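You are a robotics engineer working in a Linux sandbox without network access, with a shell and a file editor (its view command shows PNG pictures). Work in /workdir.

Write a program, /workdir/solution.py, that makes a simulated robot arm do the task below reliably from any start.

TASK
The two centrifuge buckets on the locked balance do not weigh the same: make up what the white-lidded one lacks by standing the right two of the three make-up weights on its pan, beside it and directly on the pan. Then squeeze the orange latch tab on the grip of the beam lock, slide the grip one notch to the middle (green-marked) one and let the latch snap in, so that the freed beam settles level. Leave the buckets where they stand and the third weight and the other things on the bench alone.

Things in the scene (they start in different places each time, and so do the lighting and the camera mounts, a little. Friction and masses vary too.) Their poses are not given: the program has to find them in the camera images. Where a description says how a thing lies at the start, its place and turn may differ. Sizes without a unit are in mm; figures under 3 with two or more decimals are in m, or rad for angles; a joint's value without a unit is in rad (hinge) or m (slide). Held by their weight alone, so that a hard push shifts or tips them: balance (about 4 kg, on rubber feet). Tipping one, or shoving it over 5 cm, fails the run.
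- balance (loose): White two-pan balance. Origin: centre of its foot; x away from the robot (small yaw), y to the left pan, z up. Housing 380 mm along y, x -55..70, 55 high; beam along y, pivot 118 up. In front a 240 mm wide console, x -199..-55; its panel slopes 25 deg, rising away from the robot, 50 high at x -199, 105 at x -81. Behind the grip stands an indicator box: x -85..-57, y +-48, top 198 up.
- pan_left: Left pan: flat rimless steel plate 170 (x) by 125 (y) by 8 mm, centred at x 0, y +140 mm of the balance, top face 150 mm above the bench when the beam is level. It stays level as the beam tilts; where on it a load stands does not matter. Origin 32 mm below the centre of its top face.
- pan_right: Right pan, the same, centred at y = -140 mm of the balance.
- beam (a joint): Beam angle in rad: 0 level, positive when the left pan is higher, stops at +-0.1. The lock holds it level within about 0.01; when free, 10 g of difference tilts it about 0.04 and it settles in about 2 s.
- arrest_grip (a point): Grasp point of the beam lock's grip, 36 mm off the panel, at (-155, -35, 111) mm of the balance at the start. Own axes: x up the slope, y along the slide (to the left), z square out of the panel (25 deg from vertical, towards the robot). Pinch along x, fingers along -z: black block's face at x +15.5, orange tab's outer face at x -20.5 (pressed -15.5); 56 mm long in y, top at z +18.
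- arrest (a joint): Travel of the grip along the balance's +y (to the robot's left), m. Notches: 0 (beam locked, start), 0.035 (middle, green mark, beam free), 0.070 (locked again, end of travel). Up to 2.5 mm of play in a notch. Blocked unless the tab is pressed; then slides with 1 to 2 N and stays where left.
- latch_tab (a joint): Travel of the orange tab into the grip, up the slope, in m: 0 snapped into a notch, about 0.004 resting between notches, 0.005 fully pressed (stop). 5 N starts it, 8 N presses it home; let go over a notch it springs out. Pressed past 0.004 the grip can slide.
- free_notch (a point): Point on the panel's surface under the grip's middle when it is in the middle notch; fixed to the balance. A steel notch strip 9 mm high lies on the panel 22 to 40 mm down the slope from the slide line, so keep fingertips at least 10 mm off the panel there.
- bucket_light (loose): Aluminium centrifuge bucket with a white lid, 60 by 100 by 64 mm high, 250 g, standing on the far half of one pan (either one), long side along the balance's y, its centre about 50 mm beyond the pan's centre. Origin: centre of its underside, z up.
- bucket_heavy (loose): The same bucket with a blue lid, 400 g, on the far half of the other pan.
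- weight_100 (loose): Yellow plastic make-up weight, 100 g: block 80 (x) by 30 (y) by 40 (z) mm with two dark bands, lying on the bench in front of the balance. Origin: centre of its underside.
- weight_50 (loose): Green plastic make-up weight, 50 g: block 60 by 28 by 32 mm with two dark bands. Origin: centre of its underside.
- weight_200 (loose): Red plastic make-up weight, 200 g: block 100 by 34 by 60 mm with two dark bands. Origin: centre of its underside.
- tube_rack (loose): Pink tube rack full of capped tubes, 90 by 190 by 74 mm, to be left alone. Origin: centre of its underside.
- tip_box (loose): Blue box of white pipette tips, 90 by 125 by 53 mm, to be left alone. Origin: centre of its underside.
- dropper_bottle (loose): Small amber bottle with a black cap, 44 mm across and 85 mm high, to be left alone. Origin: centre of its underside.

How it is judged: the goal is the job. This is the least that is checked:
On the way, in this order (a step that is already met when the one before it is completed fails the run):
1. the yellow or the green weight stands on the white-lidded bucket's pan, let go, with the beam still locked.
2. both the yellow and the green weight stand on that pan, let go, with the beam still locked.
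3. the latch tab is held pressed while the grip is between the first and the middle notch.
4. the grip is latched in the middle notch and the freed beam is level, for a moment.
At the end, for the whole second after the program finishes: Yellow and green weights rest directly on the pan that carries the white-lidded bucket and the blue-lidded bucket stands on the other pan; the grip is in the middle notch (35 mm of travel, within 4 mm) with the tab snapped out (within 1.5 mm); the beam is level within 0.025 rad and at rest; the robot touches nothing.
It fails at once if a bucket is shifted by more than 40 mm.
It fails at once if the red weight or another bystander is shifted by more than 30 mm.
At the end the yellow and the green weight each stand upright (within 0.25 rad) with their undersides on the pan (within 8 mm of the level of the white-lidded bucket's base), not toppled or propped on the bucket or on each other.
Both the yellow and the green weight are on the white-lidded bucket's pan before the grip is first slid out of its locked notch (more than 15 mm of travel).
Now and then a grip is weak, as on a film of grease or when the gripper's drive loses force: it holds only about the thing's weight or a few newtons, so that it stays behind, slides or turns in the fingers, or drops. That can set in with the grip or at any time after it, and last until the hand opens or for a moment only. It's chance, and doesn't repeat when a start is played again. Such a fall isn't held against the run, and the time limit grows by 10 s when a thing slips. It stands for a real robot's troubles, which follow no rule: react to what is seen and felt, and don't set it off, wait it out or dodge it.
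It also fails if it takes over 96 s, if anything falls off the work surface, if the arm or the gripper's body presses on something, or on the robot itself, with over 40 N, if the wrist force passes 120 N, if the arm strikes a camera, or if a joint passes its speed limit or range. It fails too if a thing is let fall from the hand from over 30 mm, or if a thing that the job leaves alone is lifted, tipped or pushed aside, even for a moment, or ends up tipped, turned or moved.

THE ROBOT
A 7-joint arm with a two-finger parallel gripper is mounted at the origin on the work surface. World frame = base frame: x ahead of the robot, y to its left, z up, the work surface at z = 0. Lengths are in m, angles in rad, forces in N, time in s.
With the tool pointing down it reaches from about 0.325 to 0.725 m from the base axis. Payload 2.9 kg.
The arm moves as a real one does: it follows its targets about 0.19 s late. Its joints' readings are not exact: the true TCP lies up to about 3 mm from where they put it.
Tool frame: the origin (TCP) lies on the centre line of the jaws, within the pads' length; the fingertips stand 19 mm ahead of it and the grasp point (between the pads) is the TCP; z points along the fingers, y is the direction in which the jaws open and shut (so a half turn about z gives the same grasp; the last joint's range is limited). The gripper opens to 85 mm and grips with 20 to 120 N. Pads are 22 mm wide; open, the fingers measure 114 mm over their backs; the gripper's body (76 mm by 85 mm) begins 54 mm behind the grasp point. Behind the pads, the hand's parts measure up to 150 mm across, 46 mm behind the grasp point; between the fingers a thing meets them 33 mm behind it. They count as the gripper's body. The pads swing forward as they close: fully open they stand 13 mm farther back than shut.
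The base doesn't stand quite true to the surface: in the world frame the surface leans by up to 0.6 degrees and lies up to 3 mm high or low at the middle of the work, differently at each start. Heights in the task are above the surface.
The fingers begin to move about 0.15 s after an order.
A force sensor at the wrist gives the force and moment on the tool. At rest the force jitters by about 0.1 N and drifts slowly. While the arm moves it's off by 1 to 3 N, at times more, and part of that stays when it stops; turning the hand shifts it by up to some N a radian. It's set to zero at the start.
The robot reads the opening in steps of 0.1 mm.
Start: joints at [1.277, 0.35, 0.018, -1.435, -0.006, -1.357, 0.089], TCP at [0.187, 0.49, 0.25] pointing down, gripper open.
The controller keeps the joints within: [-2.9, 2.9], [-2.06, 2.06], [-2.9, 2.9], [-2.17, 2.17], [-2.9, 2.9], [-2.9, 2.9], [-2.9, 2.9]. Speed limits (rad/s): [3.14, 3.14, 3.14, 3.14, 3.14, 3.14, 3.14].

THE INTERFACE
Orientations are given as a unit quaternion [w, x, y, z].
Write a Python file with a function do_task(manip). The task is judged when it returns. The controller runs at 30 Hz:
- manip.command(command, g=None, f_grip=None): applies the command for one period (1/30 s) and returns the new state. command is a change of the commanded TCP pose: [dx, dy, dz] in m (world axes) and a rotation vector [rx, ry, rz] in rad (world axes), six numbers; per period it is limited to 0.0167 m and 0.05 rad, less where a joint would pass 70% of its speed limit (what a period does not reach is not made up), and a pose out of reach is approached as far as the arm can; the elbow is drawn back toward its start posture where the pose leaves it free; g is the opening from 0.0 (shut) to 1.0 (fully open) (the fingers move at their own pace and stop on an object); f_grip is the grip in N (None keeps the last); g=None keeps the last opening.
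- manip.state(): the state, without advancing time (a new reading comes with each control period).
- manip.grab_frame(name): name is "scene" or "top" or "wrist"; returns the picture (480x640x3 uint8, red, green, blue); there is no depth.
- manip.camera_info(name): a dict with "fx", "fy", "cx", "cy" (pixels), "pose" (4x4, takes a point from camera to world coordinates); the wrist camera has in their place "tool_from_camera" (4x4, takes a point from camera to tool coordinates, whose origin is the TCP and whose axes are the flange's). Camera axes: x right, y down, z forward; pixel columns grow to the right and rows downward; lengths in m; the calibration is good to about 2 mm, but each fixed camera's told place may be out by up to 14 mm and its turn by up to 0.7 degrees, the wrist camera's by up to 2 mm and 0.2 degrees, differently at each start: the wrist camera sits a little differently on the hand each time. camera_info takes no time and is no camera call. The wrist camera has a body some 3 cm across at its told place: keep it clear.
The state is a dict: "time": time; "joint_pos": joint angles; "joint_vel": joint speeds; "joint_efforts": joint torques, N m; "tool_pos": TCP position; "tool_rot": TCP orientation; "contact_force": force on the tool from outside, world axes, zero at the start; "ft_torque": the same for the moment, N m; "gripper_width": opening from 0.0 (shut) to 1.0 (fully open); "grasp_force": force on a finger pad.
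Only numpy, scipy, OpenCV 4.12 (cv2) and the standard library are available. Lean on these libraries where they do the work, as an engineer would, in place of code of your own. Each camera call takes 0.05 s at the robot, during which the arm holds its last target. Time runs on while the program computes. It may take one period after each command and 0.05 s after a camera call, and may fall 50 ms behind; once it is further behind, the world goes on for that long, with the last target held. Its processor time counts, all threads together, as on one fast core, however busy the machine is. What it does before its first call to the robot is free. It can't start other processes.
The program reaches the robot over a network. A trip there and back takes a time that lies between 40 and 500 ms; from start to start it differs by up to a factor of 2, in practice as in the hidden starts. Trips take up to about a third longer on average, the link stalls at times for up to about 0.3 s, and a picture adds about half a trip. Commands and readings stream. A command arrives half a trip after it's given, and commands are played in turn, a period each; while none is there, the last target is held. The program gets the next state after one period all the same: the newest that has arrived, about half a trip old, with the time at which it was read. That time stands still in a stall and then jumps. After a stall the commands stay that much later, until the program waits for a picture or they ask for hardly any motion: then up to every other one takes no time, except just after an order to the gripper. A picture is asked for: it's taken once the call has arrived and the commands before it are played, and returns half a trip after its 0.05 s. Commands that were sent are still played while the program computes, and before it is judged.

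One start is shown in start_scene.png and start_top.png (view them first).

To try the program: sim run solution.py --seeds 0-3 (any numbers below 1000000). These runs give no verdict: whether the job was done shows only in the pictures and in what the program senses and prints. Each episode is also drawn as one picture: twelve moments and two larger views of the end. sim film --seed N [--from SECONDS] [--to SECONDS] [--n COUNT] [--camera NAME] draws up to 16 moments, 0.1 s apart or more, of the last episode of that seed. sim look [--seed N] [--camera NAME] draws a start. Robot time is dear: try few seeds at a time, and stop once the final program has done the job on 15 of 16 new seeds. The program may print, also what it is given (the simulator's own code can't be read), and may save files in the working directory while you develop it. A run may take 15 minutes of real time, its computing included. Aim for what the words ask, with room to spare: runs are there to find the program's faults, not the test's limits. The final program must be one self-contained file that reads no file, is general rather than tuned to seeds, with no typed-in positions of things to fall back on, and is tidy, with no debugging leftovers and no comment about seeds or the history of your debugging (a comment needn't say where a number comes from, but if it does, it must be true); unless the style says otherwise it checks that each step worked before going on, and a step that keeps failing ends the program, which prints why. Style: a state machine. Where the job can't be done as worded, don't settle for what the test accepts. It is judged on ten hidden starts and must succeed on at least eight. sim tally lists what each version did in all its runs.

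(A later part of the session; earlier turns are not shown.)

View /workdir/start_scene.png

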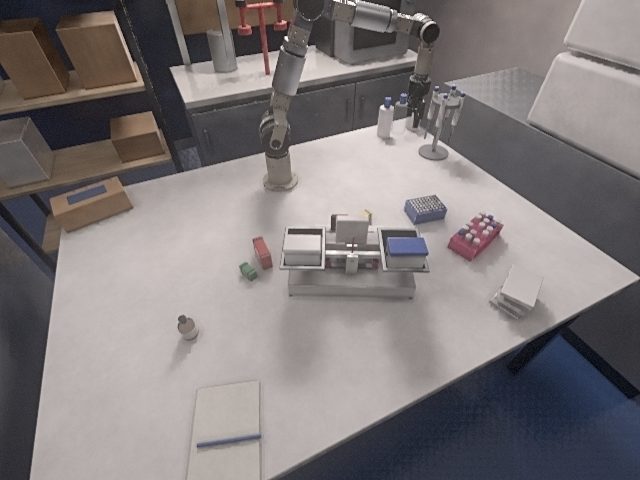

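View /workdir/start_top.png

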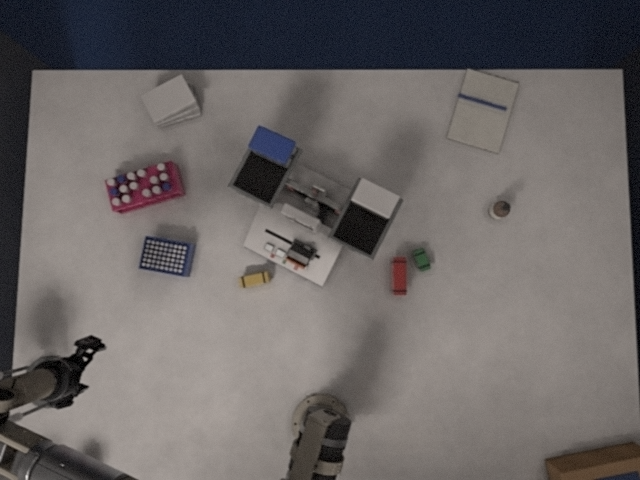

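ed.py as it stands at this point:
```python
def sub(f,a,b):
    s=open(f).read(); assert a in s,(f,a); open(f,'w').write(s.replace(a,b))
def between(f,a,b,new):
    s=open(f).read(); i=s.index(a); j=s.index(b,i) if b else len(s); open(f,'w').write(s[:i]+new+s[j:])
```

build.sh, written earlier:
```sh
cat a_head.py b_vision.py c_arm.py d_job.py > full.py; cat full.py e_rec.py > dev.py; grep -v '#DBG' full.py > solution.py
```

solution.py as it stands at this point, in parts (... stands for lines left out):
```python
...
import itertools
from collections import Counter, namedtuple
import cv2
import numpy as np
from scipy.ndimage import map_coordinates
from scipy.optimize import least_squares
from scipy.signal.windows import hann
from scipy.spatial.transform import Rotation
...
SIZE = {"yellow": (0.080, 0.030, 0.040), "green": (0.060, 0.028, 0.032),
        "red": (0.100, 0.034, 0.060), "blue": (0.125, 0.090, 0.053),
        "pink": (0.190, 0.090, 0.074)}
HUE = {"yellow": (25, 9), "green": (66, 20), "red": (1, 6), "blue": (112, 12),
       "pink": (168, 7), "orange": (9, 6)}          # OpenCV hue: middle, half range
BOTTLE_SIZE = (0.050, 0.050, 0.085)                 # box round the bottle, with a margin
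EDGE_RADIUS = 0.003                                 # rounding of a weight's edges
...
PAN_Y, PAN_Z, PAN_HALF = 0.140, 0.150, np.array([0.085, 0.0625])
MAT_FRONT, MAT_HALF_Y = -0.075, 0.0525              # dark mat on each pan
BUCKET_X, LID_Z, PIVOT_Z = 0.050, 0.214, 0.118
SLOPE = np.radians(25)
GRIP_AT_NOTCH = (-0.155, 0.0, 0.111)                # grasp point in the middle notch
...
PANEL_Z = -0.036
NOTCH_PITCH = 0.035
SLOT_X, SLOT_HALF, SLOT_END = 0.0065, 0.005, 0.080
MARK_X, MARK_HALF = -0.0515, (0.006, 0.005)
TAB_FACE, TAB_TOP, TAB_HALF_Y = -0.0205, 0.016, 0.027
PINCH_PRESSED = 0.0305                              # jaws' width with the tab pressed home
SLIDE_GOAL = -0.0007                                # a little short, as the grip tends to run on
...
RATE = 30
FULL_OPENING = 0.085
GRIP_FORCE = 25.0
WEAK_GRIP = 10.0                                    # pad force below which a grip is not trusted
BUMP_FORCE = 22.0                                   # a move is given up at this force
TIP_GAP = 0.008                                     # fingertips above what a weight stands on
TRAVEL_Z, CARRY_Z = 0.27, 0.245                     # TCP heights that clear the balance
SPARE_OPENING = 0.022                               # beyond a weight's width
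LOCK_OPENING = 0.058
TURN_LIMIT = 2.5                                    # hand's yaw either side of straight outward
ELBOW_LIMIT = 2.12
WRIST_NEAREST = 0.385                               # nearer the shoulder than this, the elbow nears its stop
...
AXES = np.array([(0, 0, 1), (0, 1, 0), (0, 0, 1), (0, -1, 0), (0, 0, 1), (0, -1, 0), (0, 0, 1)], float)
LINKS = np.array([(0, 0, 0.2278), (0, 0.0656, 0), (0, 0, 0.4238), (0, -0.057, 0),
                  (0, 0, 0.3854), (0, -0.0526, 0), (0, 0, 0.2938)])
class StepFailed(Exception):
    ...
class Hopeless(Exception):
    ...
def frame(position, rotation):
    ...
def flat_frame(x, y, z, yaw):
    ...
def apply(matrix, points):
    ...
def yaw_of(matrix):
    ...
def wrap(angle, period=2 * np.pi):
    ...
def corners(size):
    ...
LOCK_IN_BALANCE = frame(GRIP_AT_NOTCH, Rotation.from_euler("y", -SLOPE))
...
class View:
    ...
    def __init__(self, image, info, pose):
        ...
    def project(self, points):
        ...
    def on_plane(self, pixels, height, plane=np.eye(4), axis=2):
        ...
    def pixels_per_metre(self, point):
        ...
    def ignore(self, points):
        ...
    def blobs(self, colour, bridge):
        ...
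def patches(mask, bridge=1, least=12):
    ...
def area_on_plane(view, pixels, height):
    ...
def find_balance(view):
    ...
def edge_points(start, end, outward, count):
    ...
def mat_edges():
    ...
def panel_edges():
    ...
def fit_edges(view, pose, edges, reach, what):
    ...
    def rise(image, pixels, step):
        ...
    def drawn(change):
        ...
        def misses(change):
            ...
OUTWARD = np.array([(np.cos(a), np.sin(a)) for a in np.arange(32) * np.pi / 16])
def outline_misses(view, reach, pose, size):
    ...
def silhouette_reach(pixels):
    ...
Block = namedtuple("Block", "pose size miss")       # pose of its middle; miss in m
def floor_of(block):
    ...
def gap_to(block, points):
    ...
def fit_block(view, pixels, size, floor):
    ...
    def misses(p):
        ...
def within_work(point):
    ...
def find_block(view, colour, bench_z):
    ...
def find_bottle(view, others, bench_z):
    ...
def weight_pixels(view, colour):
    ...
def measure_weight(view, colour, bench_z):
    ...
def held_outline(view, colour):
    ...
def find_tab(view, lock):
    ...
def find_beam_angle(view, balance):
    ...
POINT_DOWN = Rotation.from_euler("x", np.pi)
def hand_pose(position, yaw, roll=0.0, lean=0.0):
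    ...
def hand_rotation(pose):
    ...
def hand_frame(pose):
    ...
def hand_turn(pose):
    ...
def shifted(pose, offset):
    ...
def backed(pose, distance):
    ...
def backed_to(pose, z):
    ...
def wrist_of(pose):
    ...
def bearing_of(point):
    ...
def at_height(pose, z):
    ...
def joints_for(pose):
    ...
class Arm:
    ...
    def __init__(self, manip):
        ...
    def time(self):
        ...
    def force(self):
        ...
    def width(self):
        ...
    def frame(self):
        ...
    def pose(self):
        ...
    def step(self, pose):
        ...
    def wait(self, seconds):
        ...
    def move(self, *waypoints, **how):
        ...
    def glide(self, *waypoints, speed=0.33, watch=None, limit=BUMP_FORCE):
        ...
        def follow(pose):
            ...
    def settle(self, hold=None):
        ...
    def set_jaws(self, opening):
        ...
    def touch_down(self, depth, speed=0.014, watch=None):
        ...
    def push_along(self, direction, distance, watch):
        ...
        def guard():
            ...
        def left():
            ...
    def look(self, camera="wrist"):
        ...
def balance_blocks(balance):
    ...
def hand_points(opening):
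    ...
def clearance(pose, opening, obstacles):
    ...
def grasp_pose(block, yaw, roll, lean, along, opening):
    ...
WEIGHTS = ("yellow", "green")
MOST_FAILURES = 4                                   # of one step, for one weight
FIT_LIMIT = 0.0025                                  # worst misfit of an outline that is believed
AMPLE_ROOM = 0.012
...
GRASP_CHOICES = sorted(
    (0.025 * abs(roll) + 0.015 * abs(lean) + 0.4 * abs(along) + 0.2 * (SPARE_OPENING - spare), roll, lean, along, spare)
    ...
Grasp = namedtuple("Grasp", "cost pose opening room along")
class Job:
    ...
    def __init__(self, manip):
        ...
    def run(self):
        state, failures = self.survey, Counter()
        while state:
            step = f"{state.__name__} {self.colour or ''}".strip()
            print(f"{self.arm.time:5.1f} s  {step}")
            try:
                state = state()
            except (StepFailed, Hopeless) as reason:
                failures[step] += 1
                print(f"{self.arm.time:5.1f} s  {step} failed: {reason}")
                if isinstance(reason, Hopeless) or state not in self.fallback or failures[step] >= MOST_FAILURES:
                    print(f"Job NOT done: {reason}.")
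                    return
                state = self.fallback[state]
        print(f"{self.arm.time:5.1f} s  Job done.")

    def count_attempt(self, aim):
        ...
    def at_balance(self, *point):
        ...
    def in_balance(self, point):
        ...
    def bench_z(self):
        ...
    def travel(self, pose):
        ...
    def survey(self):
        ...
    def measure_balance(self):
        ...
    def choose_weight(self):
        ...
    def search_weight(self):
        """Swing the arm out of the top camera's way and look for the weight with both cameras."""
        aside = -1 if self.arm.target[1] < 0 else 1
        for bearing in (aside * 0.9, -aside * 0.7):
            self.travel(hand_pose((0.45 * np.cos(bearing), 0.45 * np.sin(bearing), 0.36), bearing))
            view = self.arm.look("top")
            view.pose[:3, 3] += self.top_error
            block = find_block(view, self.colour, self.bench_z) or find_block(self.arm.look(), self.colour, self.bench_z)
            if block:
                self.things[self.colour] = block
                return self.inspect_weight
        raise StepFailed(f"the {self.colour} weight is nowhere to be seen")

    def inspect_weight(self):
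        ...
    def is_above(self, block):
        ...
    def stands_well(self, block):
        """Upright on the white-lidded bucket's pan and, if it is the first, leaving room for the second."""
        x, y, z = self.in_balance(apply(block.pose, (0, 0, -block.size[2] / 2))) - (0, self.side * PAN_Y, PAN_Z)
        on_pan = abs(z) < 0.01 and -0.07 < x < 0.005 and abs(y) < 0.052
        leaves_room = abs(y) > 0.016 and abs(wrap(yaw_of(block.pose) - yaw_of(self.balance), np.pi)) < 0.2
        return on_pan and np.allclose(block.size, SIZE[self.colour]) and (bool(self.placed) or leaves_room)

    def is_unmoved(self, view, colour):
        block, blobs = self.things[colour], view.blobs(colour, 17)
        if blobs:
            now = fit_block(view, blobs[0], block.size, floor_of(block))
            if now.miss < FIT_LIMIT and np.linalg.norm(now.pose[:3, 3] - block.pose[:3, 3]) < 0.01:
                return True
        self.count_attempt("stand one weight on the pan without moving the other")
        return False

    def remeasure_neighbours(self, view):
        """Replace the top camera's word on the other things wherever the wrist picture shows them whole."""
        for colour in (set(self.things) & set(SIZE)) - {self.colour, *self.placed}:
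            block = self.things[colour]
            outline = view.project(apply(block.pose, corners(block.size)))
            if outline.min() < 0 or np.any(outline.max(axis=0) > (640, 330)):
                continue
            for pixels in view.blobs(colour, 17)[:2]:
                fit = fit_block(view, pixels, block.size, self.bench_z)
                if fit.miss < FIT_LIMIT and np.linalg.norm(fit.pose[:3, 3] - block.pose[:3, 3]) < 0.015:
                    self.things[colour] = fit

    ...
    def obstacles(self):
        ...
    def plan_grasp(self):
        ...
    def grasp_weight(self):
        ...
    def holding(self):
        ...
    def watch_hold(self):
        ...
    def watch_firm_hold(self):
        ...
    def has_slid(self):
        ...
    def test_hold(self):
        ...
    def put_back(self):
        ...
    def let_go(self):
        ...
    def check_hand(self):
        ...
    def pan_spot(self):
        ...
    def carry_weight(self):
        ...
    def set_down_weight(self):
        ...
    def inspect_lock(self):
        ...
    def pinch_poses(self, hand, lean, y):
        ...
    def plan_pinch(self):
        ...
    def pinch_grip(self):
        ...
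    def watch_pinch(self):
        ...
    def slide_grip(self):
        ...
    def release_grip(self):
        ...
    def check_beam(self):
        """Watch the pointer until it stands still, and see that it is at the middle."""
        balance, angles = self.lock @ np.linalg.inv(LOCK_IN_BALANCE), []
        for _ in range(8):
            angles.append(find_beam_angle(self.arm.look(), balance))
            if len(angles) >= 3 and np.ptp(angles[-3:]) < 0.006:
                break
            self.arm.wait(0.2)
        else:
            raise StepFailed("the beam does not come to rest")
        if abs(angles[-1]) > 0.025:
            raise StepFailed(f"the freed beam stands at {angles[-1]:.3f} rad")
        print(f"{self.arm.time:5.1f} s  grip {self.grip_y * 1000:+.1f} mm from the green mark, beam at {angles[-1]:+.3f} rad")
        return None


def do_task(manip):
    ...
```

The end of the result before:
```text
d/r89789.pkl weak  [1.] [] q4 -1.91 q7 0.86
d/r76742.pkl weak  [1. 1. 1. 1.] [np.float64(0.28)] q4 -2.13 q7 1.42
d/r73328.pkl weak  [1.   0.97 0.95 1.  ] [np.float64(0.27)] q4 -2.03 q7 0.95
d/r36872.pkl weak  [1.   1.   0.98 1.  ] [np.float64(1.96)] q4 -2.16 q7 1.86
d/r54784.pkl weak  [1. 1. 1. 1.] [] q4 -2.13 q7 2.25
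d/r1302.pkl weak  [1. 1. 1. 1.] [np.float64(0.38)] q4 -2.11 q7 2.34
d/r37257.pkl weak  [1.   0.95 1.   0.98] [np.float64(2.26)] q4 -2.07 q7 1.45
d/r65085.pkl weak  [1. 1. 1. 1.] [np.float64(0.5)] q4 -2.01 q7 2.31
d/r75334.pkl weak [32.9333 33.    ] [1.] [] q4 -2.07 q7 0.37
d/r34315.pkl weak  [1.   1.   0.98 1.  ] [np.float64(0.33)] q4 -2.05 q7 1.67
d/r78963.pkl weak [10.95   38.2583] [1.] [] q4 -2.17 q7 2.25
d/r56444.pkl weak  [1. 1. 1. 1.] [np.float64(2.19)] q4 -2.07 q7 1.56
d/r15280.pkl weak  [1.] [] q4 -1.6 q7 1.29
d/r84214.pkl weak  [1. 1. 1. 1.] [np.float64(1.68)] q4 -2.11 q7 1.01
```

```bash
cd /workdir; python3 - <<'E'
from ed import *
between('d_job.py','    def is_unmoved','    def remeasure_neighbours','''    def is_unmoved(self, view, colour):
        block = self.things[colour]
        for pixels in view.blobs(colour, 17)[:1]:
            now = fit_block(view, pixels, block.size, floor_of(block))
            if np.linalg.norm(now.pose[:3, 3] - block.pose[:3, 3]) < 0.012:
                return True
        self.count_attempt("stand one weight on the pan without moving the other")
        return False

''')
E
sh build.sh; python3 -m pyflakes solution.py 2>&1 | head; awk 'length>120{print FILENAME": "FNR": "length}' solution.py; sed -n '1,/^class Job/p' solution.py
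```

```text
solution.py: 606: 129
solution.py: 772: 121
solution.py: 1052: 126
"""Make up a two-pan balance with the yellow and green weights, then free its beam.

The top camera gives the layout; the wrist camera measures each thing before the
hand touches it and checks the result afterwards. `Job` is the state machine.
Lengths are in m, angles in rad, forces in N.
"""
import itertools
from collections import Counter, namedtuple

import cv2
import numpy as np
from scipy.ndimage import map_coordinates
from scipy.optimize import least_squares
from scipy.signal.windows import hann
from scipy.spatial.transform import Rotation

cv2.setNumThreads(1)

# ---------------------------------------------------------------- the things
# Sizes of the mats, slot, marks and tab were measured in wrist pictures.

SIZE = {"yellow": (0.080, 0.030, 0.040), "green": (0.060, 0.028, 0.032),
        "red": (0.100, 0.034, 0.060), "blue": (0.125, 0.090, 0.053),
        "pink": (0.190, 0.090, 0.074)}
HUE = {"yellow": (25, 9), "green": (66, 20), "red": (1, 6), "blue": (112, 12),
       "pink": (168, 7), "orange": (9, 6)}          # OpenCV hue: middle, half range
BOTTLE_SIZE = (0.050, 0.050, 0.085)                 # box round the bottle, with a margin
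EDGE_RADIUS = 0.003                                 # rounding of a weight's edges

# Balance frame: x away from the robot, y to the left pan, z up.
PAN_Y, PAN_Z, PAN_HALF = 0.140, 0.150, np.array([0.085, 0.0625])
MAT_FRONT, MAT_HALF_Y = -0.075, 0.0525              # dark mat on each pan
BUCKET_X, LID_Z, PIVOT_Z = 0.050, 0.214, 0.118
SLOPE = np.radians(25)
GRIP_AT_NOTCH = (-0.155, 0.0, 0.111)                # grasp point in the middle notch

# Lock frame: origin at that grasp point, x up the slope, y along the slide, z out of the panel.
PANEL_Z = -0.036
NOTCH_PITCH = 0.035
SLOT_X, SLOT_HALF, SLOT_END = 0.0065, 0.005, 0.080
MARK_X, MARK_HALF = -0.0515, (0.006, 0.005)
TAB_FACE, TAB_TOP, TAB_HALF_Y = -0.0205, 0.016, 0.027
PINCH_PRESSED = 0.0305                              # jaws' width with the tab pressed home
SLIDE_GOAL = -0.0007                                # a little short, as the grip tends to run on

# ---------------------------------------------------------------- the robot

RATE = 30
FULL_OPENING = 0.085
GRIP_FORCE = 25.0
WEAK_GRIP = 10.0                                    # pad force below which a grip is not trusted
BUMP_FORCE = 22.0                                   # a move is given up at this force
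TIP_GAP = 0.008                                     # fingertips above what a weight stands on
TRAVEL_Z, CARRY_Z = 0.27, 0.245                     # TCP heights that clear the balance
SPARE_OPENING = 0.022                               # beyond a weight's width
LOCK_OPENING = 0.058
TURN_LIMIT = 2.5                                    # hand's yaw either side of straight outward
ELBOW_LIMIT = 2.12
WRIST_NEAREST = 0.385                               # nearer the shoulder than this, the elbow nears its stop

# Joint axes and link offsets, fitted to the arm's own joint and pose readings.
AXES = np.array([(0, 0, 1), (0, 1, 0), (0, 0, 1), (0, -1, 0), (0, 0, 1), (0, -1, 0), (0, 0, 1)], float)
LINKS = np.array([(0, 0, 0.2278), (0, 0.0656, 0), (0, 0, 0.4238), (0, -0.057, 0),
                  (0, 0, 0.3854), (0, -0.0526, 0), (0, 0, 0.2938)])


class StepFailed(Exception):
    """A step did not work; the message says why."""


class Hopeless(Exception):
    """Something is wrong that trying again cannot mend."""


# ---------------------------------------------------------------- geometry

def frame(position, rotation):
    matrix = np.eye(4)
    matrix[:3, :3], matrix[:3, 3] = rotation.as_matrix(), position
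    return matrix


def flat_frame(x, y, z, yaw):
    c, s = np.cos(yaw), np.sin(yaw)
    return np.array([[c, -s, 0, x], [s, c, 0, y], [0, 0, 1, z], [0, 0, 0, 1]])


def apply(matrix, points):
    return np.asarray(points) @ matrix[:3, :3].T + matrix[:3, 3]


def yaw_of(matrix):
    return np.arctan2(matrix[1, 0], matrix[0, 0])


def wrap(angle, period=2 * np.pi):
    return (angle + period / 2) % period - period / 2


def corners(size):
    return np.array(list(itertools.product((-0.5, 0.5), repeat=3))) * size


LOCK_IN_BALANCE = frame(GRIP_AT_NOTCH, Rotation.from_euler("y", -SLOPE))

# ---------------------------------------------------------------- vision

class View:
    """A picture together with the place it was taken from."""

    def __init__(self, image, info, pose):
        self.focal = np.array([info["fx"], info["fy"]])
        self.centre = np.array([info["cx"], info["cy"]])
        self.pose = np.array(pose)
        rgb = cv2.GaussianBlur(image.astype(np.float32), (0, 0), 0.8)
        red, green, blue = cv2.split(rgb)
        self.whiteness = np.minimum(np.minimum(red, green), blue)
        sample = rgb[::8, ::8].reshape(-1, 3)
        bright = sample[sample.min(axis=1) > 50]
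        tint = np.median(bright / bright.mean(axis=1, keepdims=True), axis=0)
        self.hsv = cv2.cvtColor(cv2.convertScaleAbs(rgb / tint), cv2.COLOR_RGB2HSV)

    def project(self, points):
        local = (np.asarray(points) - self.pose[:3, 3]) @ self.pose[:3, :3]
        return local[..., :2] / local[..., 2:] * self.focal + self.centre

    def on_plane(self, pixels, height, plane=np.eye(4), axis=2):
        """Where pixels meet a plane across `axis` of the frame `plane`, in that frame."""
        pose = np.linalg.inv(plane) @ self.pose
        rays = (np.asarray(pixels) - self.centre) / self.focal @ pose[:3, :2].T + pose[:3, 2]
        return pose[:3, 3] + rays * ((height - pose[axis, 3]) / rays[..., axis, None])

    def pixels_per_metre(self, point):
        return self.focal[0] / ((point - self.pose[:3, 3]) @ self.pose[:3, 2])

    def ignore(self, points):
        """Take the colour out of the part of the picture that `points` span."""
        inside = np.zeros(self.whiteness.shape, np.uint8)
        cv2.fillConvexPoly(inside, cv2.convexHull(self.project(points).round().astype(np.int32)), 1)
        self.hsv[inside > 0, 1] = 0

    def blobs(self, colour, bridge):
        """Pixel lists of a colour's patches, joined over gaps of `bridge` pixels; largest first."""
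        middle, spread = HUE[colour]
        hue, saturation, value = cv2.split(self.hsv)
        hues = (np.abs(wrap(np.arange(256) - middle, 180)) <= spread).astype(np.uint8)
        mask = cv2.LUT(hue, hues) & (saturation > 28) & (value > 35)
        mask = cv2.morphologyEx(mask, cv2.MORPH_OPEN, np.ones((3, 3), np.uint8))
        found = []
        for pixels in patches(mask, bridge):
            strength, brightness = self.hsv[pixels[:, 1], pixels[:, 0], 1:].astype(float).T
            chroma = strength * brightness
            if np.percentile(strength, 80) > 40:
                found.append(pixels[chroma > 0.33 * np.percentile(chroma, 80)])
        return sorted(found, key=len, reverse=True)


def patches(mask, bridge=1, least=12):
    joined = cv2.dilate(mask, np.ones((bridge, bridge), np.uint8))
    _, labels = cv2.connectedComponents(joined)
    rows, columns = np.nonzero(mask)
    owner, pixels = labels[rows, columns], np.c_[columns, rows]
    found = [pixels[owner == label] for label in np.flatnonzero(np.bincount(owner) >= least)]
    return sorted(found, key=len, reverse=True)


def area_on_plane(view, pixels, height):
    middle = view.on_plane(pixels.mean(axis=0), height)
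    return middle, len(pixels) / view.pixels_per_metre(middle) ** 2


def find_balance(view):
    """Rough balance frame from the two dark mats, and the side (+1 left) of the white lid."""
    value = view.hsv[..., 2]
    blue = view.on_plane(np.vstack([np.empty((0, 2)), *view.blobs("blue", 1)]), LID_Z)
    for level in (0.5, 0.42, 0.58, 0.34, 0.66):
        dark = (value < level * np.median(value)).astype(np.uint8)
        dark = cv2.morphologyEx(dark, cv2.MORPH_OPEN, np.ones((15, 15), np.uint8))
        mats = [middle for middle, area in (area_on_plane(view, p, PAN_Z) for p in patches(dark))
                if 0.007 < area < 0.014]
        for right, left in itertools.permutations(mats, 2):
            span = left - right
            if span[1] <= 0 or abs(np.linalg.norm(span) - 2 * PAN_Y) > 0.02:
                continue
            between = flat_frame(*(left + right)[:2] / 2, 0, np.arctan2(-span[0], span[1]))
            balance = between @ flat_frame(-(MAT_FRONT + BUCKET_X - 0.030) / 2, 0, 0, 0)
            x, y, _ = apply(np.linalg.inv(balance), blue).T
            lids = y[(np.abs(x - BUCKET_X) < 0.025) & (np.abs(np.abs(y) - PAN_Y) < 0.04)]
            if len(lids) > 200 and abs(np.sign(lids).mean()) > 0.6:
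                return balance, -np.sign(lids.mean())
    raise StepFailed("the balance's pans and the blue lid are not in the top picture")


def edge_points(start, end, outward, count):
    """Rows of (point, direction from the dark side to the light side) along an edge."""
    return np.c_[np.linspace(start, end, count), np.tile(outward, (count, 1))]


def mat_edges():
    edges = []
    for y in (-PAN_Y, PAN_Y):
        edges.append(edge_points((MAT_FRONT, y - 0.045, PAN_Z), (MAT_FRONT, y + 0.045, PAN_Z), (-1, 0, 0), 14))
        for side in (-1, 1):
            rim = y + side * MAT_HALF_Y
            edges.append(edge_points((MAT_FRONT + 0.006, rim, PAN_Z), (0.0, rim, PAN_Z), (0, side, 0), 12))
    return np.vstack(edges)


def panel_edges():
    """The slot's free end and the three notch marks, in the lock frame."""
    edges = [edge_points((SLOT_X - 0.003, SLOT_END, PANEL_Z), (SLOT_X + 0.003, SLOT_END, PANEL_Z), (0, 1, 0), 5)]
    half_x, half_y = MARK_HALF
    for side in (-1, 1):
        x = SLOT_X + side * SLOT_HALF
        edges.append(edge_points((x, 0.042, PANEL_Z), (x, SLOT_END - 0.003, PANEL_Z), (side, 0, 0), 10))
        for y in (-NOTCH_PITCH, 0.0, NOTCH_PITCH):
            x, rim = MARK_X + side * half_x, y + side * half_y
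            edges.append(edge_points((x, y - 0.003, PANEL_Z), (x, y + 0.003, PANEL_Z), (side, 0, 0), 3))
            edges.append(edge_points((MARK_X - 0.003, rim, PANEL_Z), (MARK_X + 0.003, rim, PANEL_Z), (0, side, 0), 3))
    return np.vstack(edges)


def fit_edges(view, pose, edges, reach, what):
    """Shift and turn the frame `pose` until its dark-to-light `edges` lie on the picture's."""
    shade = np.log(view.whiteness + 10)

    def rise(image, pixels, step):
        light, dark = (map_coordinates(image, np.moveaxis(pixels + s, -1, 0)[::-1], order=1, mode="nearest")
                       for s in (step, -step))
        return light - dark

    def drawn(change):
        return view.project(apply(pose @ flat_frame(*change), edges[:, :3]))

    still = np.zeros(4)
    along = view.project(apply(pose, edges[:, :3] + 1e-3 * np.cross(edges[:, 3:], (0, 0, 1)))) - drawn(still)
    normals = along[:, ::-1] * (1, -1) / np.linalg.norm(along, axis=1, keepdims=True)

    grid = np.arange(-reach, reach + 1e-6, 0.002)
    shifts = [(x, y, 0.0, 0.0) for x in grid for y in grid]
    contrast = np.minimum(rise(shade, np.array([drawn(s) for s in shifts]), 2.5 * normals), 1.0).sum(axis=1)
    pose = pose @ flat_frame(*shifts[contrast.argmax()])

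    for window, image in ((6, shade), (3, shade), (2.5, view.whiteness)):
        line = drawn(still)[:, None] + np.arange(-window, window + 0.1, 0.25)[:, None] * normals[:, None]
        steps = rise(image, line, normals[:, None])
        weights = np.maximum(steps - 0.7 * steps.max(axis=1, keepdims=True), 1e-9)[..., None]
        target = (line * weights).sum(axis=1) / weights.sum(axis=1)
        clear = rise(shade, target, normals) > 0.08

        def misses(change):
            return ((drawn(change) - target) * normals).sum(axis=1)[clear]

        fit = least_squares(lambda c: np.r_[misses(c), c[2] / 0.01, c[3] / 0.03], still,
                            loss="soft_l1", f_scale=0.5, x_scale=0.003, ftol=1e-4)
        pose = pose @ flat_frame(*fit.x)
    matched = np.sum(np.abs(misses(still)) < 1.2) / len(edges)
    if matched < 0.55:
        raise StepFailed(f"only {matched:.0%} of the outline of {what} was matched")
    return pose


OUTWARD = np.array([(np.cos(a), np.sin(a)) for a in np.arange(32) * np.pi / 16])


def outline_misses(view, reach, pose, size):
    """Pixels by which a rounded box outreaches a silhouette in each direction of OUTWARD."""
    pixels = view.project(apply(pose, corners(np.subtract(size, 2 * EDGE_RADIUS))))
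    return (pixels @ OUTWARD.T).max(axis=0) + EDGE_RADIUS * view.pixels_per_metre(pose[:3, 3]) - reach


def silhouette_reach(pixels):
    return (cv2.convexHull(pixels.astype(np.int32))[:, 0] @ OUTWARD.T).max(axis=0)


Block = namedtuple("Block", "pose size miss")       # pose of its middle; miss in m


def floor_of(block):
    return block.pose[2, 3] - block.size[2] / 2


def gap_to(block, points):
    """Distance of points from a block, negative inside it."""
    beyond = np.abs((points - block.pose[:3, 3]) @ block.pose[:3, :3]) - block.size / 2
    return np.linalg.norm(np.maximum(beyond, 0), axis=-1) + np.minimum(beyond.max(axis=-1), 0)


def fit_block(view, pixels, size, floor):
    """The box of `size`, lying flat at height `floor`, that best explains a silhouette."""
    height = floor + size[2] / 2
    spots = view.on_plane(pixels[::max(1, len(pixels) // 300)], height)[:, :2]
    long_axis = np.linalg.eigh(np.cov(spots.T))[1][:, 1]
    reach = silhouette_reach(pixels)

    def misses(p):
        return np.r_[outline_misses(view, reach, flat_frame(p[0], p[1], height, p[2]), size) + p[3], 2 * p[3]]

    fit = least_squares(misses, [*spots.mean(axis=0), np.arctan2(long_axis[1], long_axis[0]), 0.0],
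                        loss="soft_l1", x_scale=[0.001, 0.001, 0.03, 1], ftol=1e-4)
    pose = flat_frame(fit.x[0], fit.x[1], height, fit.x[2])
    return Block(pose, np.array(size), np.sqrt(np.mean(fit.fun ** 2)) / abs(view.pixels_per_metre(pose[:3, 3])))


def within_work(point):
    return point[0] > 0.1 and 0.25 < np.hypot(*point[:2]) < 0.85


def find_block(view, colour, bench_z):
    """The thing of `colour` on the bench as seen from afar, or None."""
    size = SIZE[colour]
    for pixels in view.blobs(colour, 5):
        middle, area = area_on_plane(view, pixels, size[2] / 2)
        if 0.25 < area / (size[0] * size[1]) < 3 and within_work(middle):
            return fit_block(view, pixels, size, bench_z)
    return None


def find_bottle(view, others, bench_z):
    """The bottle, as the darkest small spot that belongs to none of the blocks `others`; or None."""
    value = view.hsv[..., 2]
    shade = value / np.maximum(cv2.medianBlur(value, 41), 1)
    dark = cv2.morphologyEx((shade < 0.66).astype(np.uint8), cv2.MORPH_OPEN, np.ones((4, 4), np.uint8))
    for pixels in sorted(patches(dark), key=lambda p: np.percentile(shade[p[:, 1], p[:, 0]], 10)):
        middle, area = area_on_plane(view, pixels, bench_z + 0.075)
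        ray = np.array([view.on_plane(pixels.mean(axis=0), z) for z in np.linspace(0.01, LID_Z, 12)])
        if 0.0002 < area < 0.0025 and within_work(middle) and middle[0] > 0.35:
            if min(gap_to(block, ray).min() for block in others) > 0.02:
                return Block(flat_frame(*middle[:2], bench_z + BOTTLE_SIZE[2] / 2, 0), np.array(BOTTLE_SIZE), 0)
    return None


def weight_pixels(view, colour):
    blobs = view.blobs(colour, 17)
    if not blobs or area_on_plane(view, blobs[0], 0.02)[1] < 0.0005:
        raise StepFailed(f"the {colour} weight is not in the wrist picture")
    return blobs[0]


def measure_weight(view, colour, bench_z):
    """A weight seen from above: on the bench or a pan, and on which face. Upright wins a close call."""
    pixels, (length, width, height) = weight_pixels(view, colour), SIZE[colour]
    ways = (((length, width, height), 0.0), ((length, height, width), 0.0003), ((height, width, length), 0.0006))
    fits = [(fit_block(view, pixels, size, bench_z + floor), doubt) for floor in (0.0, PAN_Z) for size, doubt in ways]
    return min(fits, key=lambda fit: fit[0].miss + fit[1])[0]


def held_outline(view, colour):
    """Mask of the weight between the fingers."""
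    mask = np.zeros(view.whiteness.shape, bool)
    for pixels in view.blobs(colour, 31)[:1]:
        mask[pixels[:, 1], pixels[:, 0]] = True
    return mask


def find_tab(view, lock):
    """The grip's place along the slide and how far its tab is pressed in."""
    for pixels in view.blobs("orange", 3):
        spots = view.on_plane(pixels, TAB_TOP, lock)
        spots = spots[(spots[:, 0] > -0.030) & (spots[:, 0] < 0.005) & (np.abs(spots[:, 1]) < 0.09)]
        if len(spots) > 200:
            place = np.percentile(spots[:, 1], 0.3) + TAB_HALF_Y
            middle = spots[np.abs(spots[:, 1] - place) < 0.018]
            return place, np.percentile(middle[:, 0], 1) - TAB_FACE
    raise StepFailed("the orange tab is not seen")


def find_beam_angle(view, balance):
    """The beam's tilt, from the lean of its red pointer."""
    for pixels in view.blobs("red", 3):
        _, y, z = view.on_plane(pixels, 0.0, balance, axis=0).T
        if np.abs(y).max() < 0.02 and z.min() > PIVOT_Z - 0.02 and np.ptp(z) > 0.02:
            shaft = (z > z.min() + 0.004) & (z < z.max() - 0.004)
            return -np.arctan(np.polyfit(z[shaft], y[shaft], 1)[0])
    raise StepFailed("the beam's pointer is not seen")


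# ---------------------------------------------------------------- the arm
# A hand pose is (x, y, z, yaw, roll, lean). With roll and lean at zero the fingers point
# down and the camera lies towards `yaw`. Lean turns the hand about the jaws' axis.

POINT_DOWN = Rotation.from_euler("x", np.pi)


def hand_pose(position, yaw, roll=0.0, lean=0.0):
    outward = bearing_of(position)
    return np.array([*position, outward + wrap(yaw - outward), roll, lean])


def hand_rotation(pose):
    return Rotation.from_euler("ZXY", pose[3:]) * POINT_DOWN


def hand_frame(pose):
    return frame(pose[:3], hand_rotation(pose))


def hand_turn(pose):
    return pose[3] - bearing_of(pose)


def shifted(pose, offset):
    return pose + np.r_[offset, 0, 0, 0]


def backed(pose, distance):
    """`pose` drawn back along the fingers."""
    return shifted(pose, -distance * hand_rotation(pose).as_matrix()[:, 2])


def backed_to(pose, z):
    return backed(pose, (z - pose[2]) / (np.cos(pose[4]) * np.cos(pose[5])))


def wrist_of(pose):
    return backed(pose, LINKS[-1, 2])[:3]


def bearing_of(point):
    return np.arctan2(point[1], point[0])


def at_height(pose, z):
    return np.r_[pose[:2], z, pose[3:]]


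def joints_for(pose):
    """Joint angles for a hand pose, with the elbow kept upright."""
    goal = hand_frame(pose)
    joints = np.array([bearing_of(pose), 0.35, 0, -1.6, 0, -1.2, -hand_turn(pose)])
    free = [0, 1, 3, 4, 5, 6]
    for _ in range(12):
        rotation, tip, axes, pivots = np.eye(3), np.zeros(3), [], []
        for axis, link, angle in zip(AXES, LINKS, joints):
            axes.append(rotation @ axis)
            pivots.append(tip)
            rotation = rotation @ cv2.Rodrigues(axis * angle)[0]
            tip = tip + rotation @ link
        jacobian = np.c_[np.cross(axes, tip - np.array(pivots)), axes].T
        turn = cv2.Rodrigues(goal[:3, :3] @ (rotation * (-1, -1, 1)).T)[0].ravel()
        step = np.linalg.lstsq(jacobian[:, free], np.r_[goal[:3, 3] - tip, turn])[0]
        joints[free] += step * 0.5 / max(0.5, np.abs(step).max())
    return joints


class Arm:
    """Smooth, force-watched moves over the streaming link."""

    def __init__(self, manip):
        self.manip = manip
        self.state = manip.state()
        self.target = hand_pose(self.state["tool_pos"], yaw_of(self.frame))
        self.target = self.pose
        self.opening = FULL_OPENING

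    @property
    def time(self):
        return self.state["time"]

    @property
    def force(self):
        return np.array(self.state["contact_force"])

    @property
    def width(self):
        return self.state["gripper_width"] * FULL_OPENING

    @property
    def frame(self):
        return frame(self.state["tool_pos"], Rotation.from_quat(self.state["tool_rot"], scalar_first=True))

    @property
    def pose(self):
        yaw, roll, lean = (Rotation.from_matrix(self.frame[:3, :3]) * POINT_DOWN.inv()).as_euler("ZXY")
        return np.array([*self.state["tool_pos"], self.target[3] + wrap(yaw - self.target[3]), roll, lean])

    def step(self, pose):
        turn = (hand_rotation(pose) * hand_rotation(self.target).inv()).as_rotvec()
        self.state = self.manip.command(np.r_[pose[:3] - self.target[:3], turn],
                                        g=self.opening / FULL_OPENING, f_grip=GRIP_FORCE)
        self.target = np.array(pose)

    def wait(self, seconds):
        for _ in range(round(seconds * RATE)):
            self.step(self.target)

    def move(self, *waypoints, **how):
        """Glide, then take the pose read as the target, so that the controller's offsets do not add up."""
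        self.glide(*waypoints, **how)
        self.target = self.pose
        if np.linalg.norm((self.target - waypoints[-1])[:3]) > 0.008:
            self.glide(waypoints[-1], **how)
            self.target = self.pose

    def glide(self, *waypoints, speed=0.33, watch=None, limit=BUMP_FORCE):
        """Go through `waypoints` and come to rest; `watch` is called every period."""
        path = [self.target]
        for start, end in zip((self.target, *waypoints), waypoints):
            swing = wrap(bearing_of(wrist_of(end)) - bearing_of(wrist_of(start)))
            seconds = max(np.linalg.norm(end[:3] - start[:3]) / speed, np.linalg.norm(end[3:] - start[3:]) / 1.3,
                          abs(swing) / 0.85, abs(end[3] - start[3] - swing) / 1.5)
            path.extend(np.linspace(start, end, int(seconds * RATE) + 2)[1:])
        window = hann(21)[1:-1]
        padded = np.pad(path, ((len(window) - 1,) * 2, (0, 0)), mode="edge")
        path = np.array([np.convolve(column, window / window.sum(), "valid") for column in padded.T]).T

        unloaded, sent = self.force, []

        def follow(pose):
            self.step(pose)
            sent.append(pose)
            if np.linalg.norm(self.force - unloaded) > limit:
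                for earlier in sent[:-21:-1]:
                    self.step(earlier)
                self.settle()
                raise StepFailed("the hand met something")
            if watch:
                watch()

        for pose in path:
            follow(pose)
        self.settle(follow)

    def settle(self, hold=None):
        """Hold the target until fresh readings show the arm at rest near it."""
        start, seen = self.time, []
        for _ in range(2 * RATE):
            (hold or self.step)(self.target)
            position = np.array(self.state["tool_pos"])
            seen.append((self.time, position))
            earlier = [p for t, p in seen if t <= self.time - 0.12]
            if (self.time > start + 0.3 and earlier and np.linalg.norm(position - earlier[-1]) < 0.0005
                    and np.linalg.norm(position - self.target[:3]) < 0.012):
                return

    def set_jaws(self, opening):
        """Order an opening and wait until the fingers stand still; return their width."""
        self.opening = opening
        start, seen = self.time, []
        for _ in range(3 * RATE):
            self.step(self.target)
            seen.append((self.time, self.width))
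            earlier = [w for t, w in seen if t <= self.time - 0.15]
            there = abs(self.width - opening) < 0.001
            stopped = self.time > start + 0.6 and earlier and abs(self.width - earlier[-1]) < 0.00025
            if there or (stopped and opening < self.width):
                break
        return self.width

    def touch_down(self, depth, speed=0.014, watch=None):
        """Creep down until something bears the hand's load; return whether it did."""
        forces = [self.force[2]] * 2
        for pose in np.linspace(self.target, shifted(self.target, (0, 0, -depth)), int(abs(depth) / speed * RATE)):
            self.step(pose)
            if watch:
                watch()
            forces.append(self.force[2])
            if min(forces[-2:]) - np.median(forces) > 2.5:
                self.step(at_height(self.target, self.pose[2] + 0.001))
                return True
        return False

    def push_along(self, direction, distance, watch):
        """Move a held slider by `distance`. Under load the joints stick, so the end is steered by the readings."""
        mark = self.pose[:3] @ direction + distance
        goal = shifted(self.target, (mark - self.target[:3] @ direction) * direction)
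        unloaded = self.force

        def guard():
            watch()
            if abs((self.force - unloaded) @ direction) > 12:
                raise StepFailed("the slider is blocked")

        def left():
            return mark - self.pose[:3] @ direction

        self.glide(goal, speed=0.04, watch=guard)
        for _ in range(3):
            if abs(left()) < 0.0009:
                return
            sense, seen = np.sign(left()), []
            while abs((self.target - goal)[:3] @ direction) < 0.025:
                seen.append(sense * left())
                coasting = 1.5 * (seen[-7:][0] - seen[-1])
                if seen[-1] < coasting + 0.0003:
                    break
                self.step(shifted(self.target, sense * direction * 0.007 / RATE))
                guard()
            for pose in np.linspace(self.target, goal, 4):
                self.step(pose)
            self.settle()

    def look(self, camera="wrist"):
        image = self.manip.grab_frame(camera)
        self.state = self.manip.state()
        info = self.manip.camera_info(camera)
        return View(image, info, self.frame @ info["tool_from_camera"] if camera == "wrist" else info["pose"])


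# ---------------------------------------------------------------- clearance

def balance_blocks(balance):
    """Boxes that enclose the balance and its buckets."""
    spans = [(-0.055, 0.070, -0.190, 0.190, 0.055), (-0.185, -0.130, -0.065, 0.065, 0.135),
             (-0.085, -0.057, -0.048, 0.048, 0.198), (-0.030, 0.030, -0.020, 0.020, 0.200)]
    spans += [(x, -0.055, -0.120, 0.120, top) for x, top in ((-0.199, 0.064), (-0.169, 0.078), (-0.139, 0.092), (-0.109, 0.105))]
    for y in (-PAN_Y, PAN_Y):
        spans.append((-PAN_HALF[0], PAN_HALF[0], y - PAN_HALF[1], y + PAN_HALF[1], PAN_Z))
        spans.append((BUCKET_X - 0.033, BUCKET_X + 0.033, y - 0.055, y + 0.055, LID_Z))
    return [Block(balance @ flat_frame((x0 + x1) / 2, (y0 + y1) / 2, top / 2, 0), np.array([x1 - x0, y1 - y0, top]), 0)
            for x0, x1, y0, y1, top in spans]


def hand_points(opening):
    """Points on the outside of the hand, its camera and the wrist, in the tool frame."""
    half, tip = opening / 2, 0.019 - 0.013 * (opening / FULL_OPENING) ** 2.5
    layers = [(0.011, half + 0.008, tip), (0.011, half + 0.0145, tip - 0.020), (0.014, half + 0.0325, tip - 0.044),
              (0.014, max(half + 0.0325, 0.068), tip - 0.092), (0.038, 0.030, -0.054)]
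    points = [(x, y, z) for reach_x, reach_y, z in layers
              for x in (-reach_x, 0, reach_x) for y in (-reach_y, reach_y)]
    points += [(0.043 * x, 0.043 * y, z) for x, y in OUTWARD[::2] for z in (-0.09, -0.15, -0.21)]
    return np.vstack([points, corners(0.034) + (0.080, 0.017, -0.124)])


def clearance(pose, opening, obstacles):
    """Least gap between the obstacles and the hand as it comes in along its fingers to `pose`."""
    swept = hand_points(opening) - np.outer((0, 0.04, 0.08, 0.13, 0.18), (0, 0, 1))[:, None]
    points = apply(hand_frame(pose), swept.reshape(-1, 3))
    near = [block for block in obstacles
            if np.linalg.norm(block.pose[:2, 3] - pose[:2]) < 0.17 + np.hypot(*block.size[:2]) / 2]
    return min((gap_to(block, points).min() for block in near), default=np.inf)


def grasp_pose(block, yaw, roll, lean, along, opening):
    """The hand round a block, `along` from its middle, with the fingertips just off what it stands on."""
    pose = hand_pose(apply(block.pose, (along, 0, 0)), yaw, roll, lean)
    fingers = hand_rotation(pose).apply(np.vstack([hand_points(opening), hand_points(block.size[1])]))
    return backed_to(pose, floor_of(block) + TIP_GAP - fingers[:, 2].min())


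# ---------------------------------------------------------------- the job

WEIGHTS = ("yellow", "green")
MOST_FAILURES = 4                                   # of one step, for one weight
FIT_LIMIT = 0.0025                                  # worst misfit of an outline that is believed
AMPLE_ROOM = 0.012

# Ways to grasp a weight, plainest first:
# (awkwardness counted as lost room, roll, lean, shift along the weight, spare opening).
GRASP_CHOICES = sorted(
    (0.025 * abs(roll) + 0.015 * abs(lean) + 0.4 * abs(along) + 0.2 * (SPARE_OPENING - spare), roll, lean, along, spare)
    for roll, lean, along, spare in itertools.product(
        (0, -0.15, 0.15, -0.28, 0.28, -0.4, 0.4), (0, -0.15, 0.15, -0.3, 0.3), (0, -0.01, 0.01), (SPARE_OPENING, 0.014))
    if not (roll and spare < SPARE_OPENING))

Grasp = namedtuple("Grasp", "cost pose opening room along")


class Job:
```

```bash
cd /workdir; python3 - <<'E'
from ed import *
sub('c_arm.py','''    spans += [(x, -0.055, -0.120, 0.120, top) for x, top in ((-0.199, 0.064), (-0.169, 0.078), (-0.139, 0.092), (-0.109, 0.105))]
''','''    console_steps = ((-0.199, 0.064), (-0.169, 0.078), (-0.139, 0.092), (-0.109, 0.105))
    spans += [(front, -0.055, -0.120, 0.120, top) for front, top in console_steps]
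''')
sub('c_arm.py','''"""Boxes that enclose the balance and its buckets."""''','''"""Boxes round the housing, grip, indicator, pointer, console, pans and buckets."""''')
between('c_arm.py','        start, seen = self.time, []\n        for _ in range(3 * RATE)','        return self.width\n\n    def touch','''        start, before, seen = self.time, self.width, []
        for _ in range(3 * RATE):
            self.step(self.target)
            seen.append((self.time, self.width))
            earlier = [w for t, w in seen if t <= self.time - 0.15]
            answered = abs(self.width - before) > 0.002 or self.time > start + 1.2
            stopped = answered and earlier and abs(self.width - earlier[-1]) < 0.00025
            if stopped or abs(self.width - opening) < 0.001:
                break
''')
sub('d_job.py','''            block = find_block(view, self.colour, self.bench_z) or find_block(self.arm.look(), self.colour, self.bench_z)
''','''            block = (find_block(view, self.colour, self.bench_z)
                     or find_block(self.arm.look(), self.colour, self.bench_z))
''')
sub('d_job.py','''        print(f"{self.arm.time:5.1f} s  grip {self.grip_y * 1000:+.1f} mm from the green mark, beam at {angles[-1]:+.3f} rad")
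''','''        self.say(f"grip {self.grip_y * 1000:+.1f} mm from the green mark, beam at {angles[-1]:+.3f} rad")
''')
sub('d_job.py','print(f"{self.arm.time:5.1f} s  {step}")','self.say(step)')
sub('d_job.py','print(f"{self.arm.time:5.1f} s  {step} failed: {reason}")','self.say(f"{step} failed: {reason}")')
sub('d_job.py','print(f"Job NOT done: {reason}.")','self.say(f"Job NOT done: {reason}.")')
sub('d_job.py','''        print(f"{self.arm.time:5.1f} s  Job done.")
''','''        self.say("Job done.")

    def say(self, text):
        print(f"{self.arm.time:5.1f} s  {text}")
''')
sub('a_head.py','from_euler("y", -SLOPE))\n','from_euler("y", -SLOPE))\n\n')
E
sh build.sh; md5sum solution.py; sim run solution.py --seeds 200-205 > o2.txt; grep -E "^seed|peaks|fail|done|green mark|Error" o2.txt | cut -c1-170
```

```text
e505352ae312c8fbc8db7d12263b0a7b  solution.py
seed 200: stopped at 96.01 s: out of time (96.01 s, 0.92 s of it while the program computed)
  peaks (forces smoothed over 0.04 s; joint_speed as a share of its limit): {'wrist_N': 18.0, 'joint_speed': 0.44}
seed 201: ran (58.21 s, 0.35 s of it while the program computed)
  peaks (forces smoothed over 0.04 s; joint_speed as a share of its limit): {'wrist_N': 21.13, 'joint_speed': 0.42}
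     56.9 s  grip +1.4 mm from the green mark, beam at +0.003 rad
     56.9 s  Job done.
seed 202: ran (63.37 s, 0.61 s of it while the program computed)
  peaks (forces smoothed over 0.04 s; joint_speed as a share of its limit): {'wrist_N': 19.33, 'joint_speed': 0.61}
     62.0 s  grip -0.2 mm from the green mark, beam at +0.004 rad
     62.0 s  Job done.
seed 203: ran (66.52 s, 0.26 s of it while the program computed)
  peaks (forces smoothed over 0.04 s; joint_speed as a share of its limit): {'wrist_N': 21.46, 'joint_speed': 0.44}
     65.2 s  grip +1.4 mm from the green mark, beam at -0.005 rad
     65.2 s  Job done.
seed 204: ran (64.62 s, 0.19 s of it while the program computed)
  peaks (forces smoothed over 0.04 s; joint_speed as a share of its limit): {'wrist_N': 23.4, 'joint_speed': 0.44}
     12.0 s  test_hold yellow failed: the grip on the yellow weight is weak
     63.3 s  grip -0.2 mm from the green mark, beam at -0.003 rad
     63.3 s  Job done.
seed 205: ran (58.18 s, 0.21 s of it while the program computed)
  peaks (forces smoothed over 0.04 s; joint_speed as a share of its limit): {'wrist_N': 28.65, 'joint_speed': 0.43}
     56.8 s  grip -0.9 mm from the green mark, beam at -0.001 rad
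     56.8 s  Job done.
seed 200 drawn, picture: /workdir/pics/film_29_200.png
seed 201 drawn, picture: /workdir/pics/film_29_201.png
seed 202 drawn, picture: /workdir/pics/film_29_202.png
seed 203 drawn, picture: /workdir/pics/film_29_203.png
seed 204 drawn, picture: /workdir/pics/film_29_204.png
seed 205 drawn, picture: /workdir/pics/film_29_205.png
```

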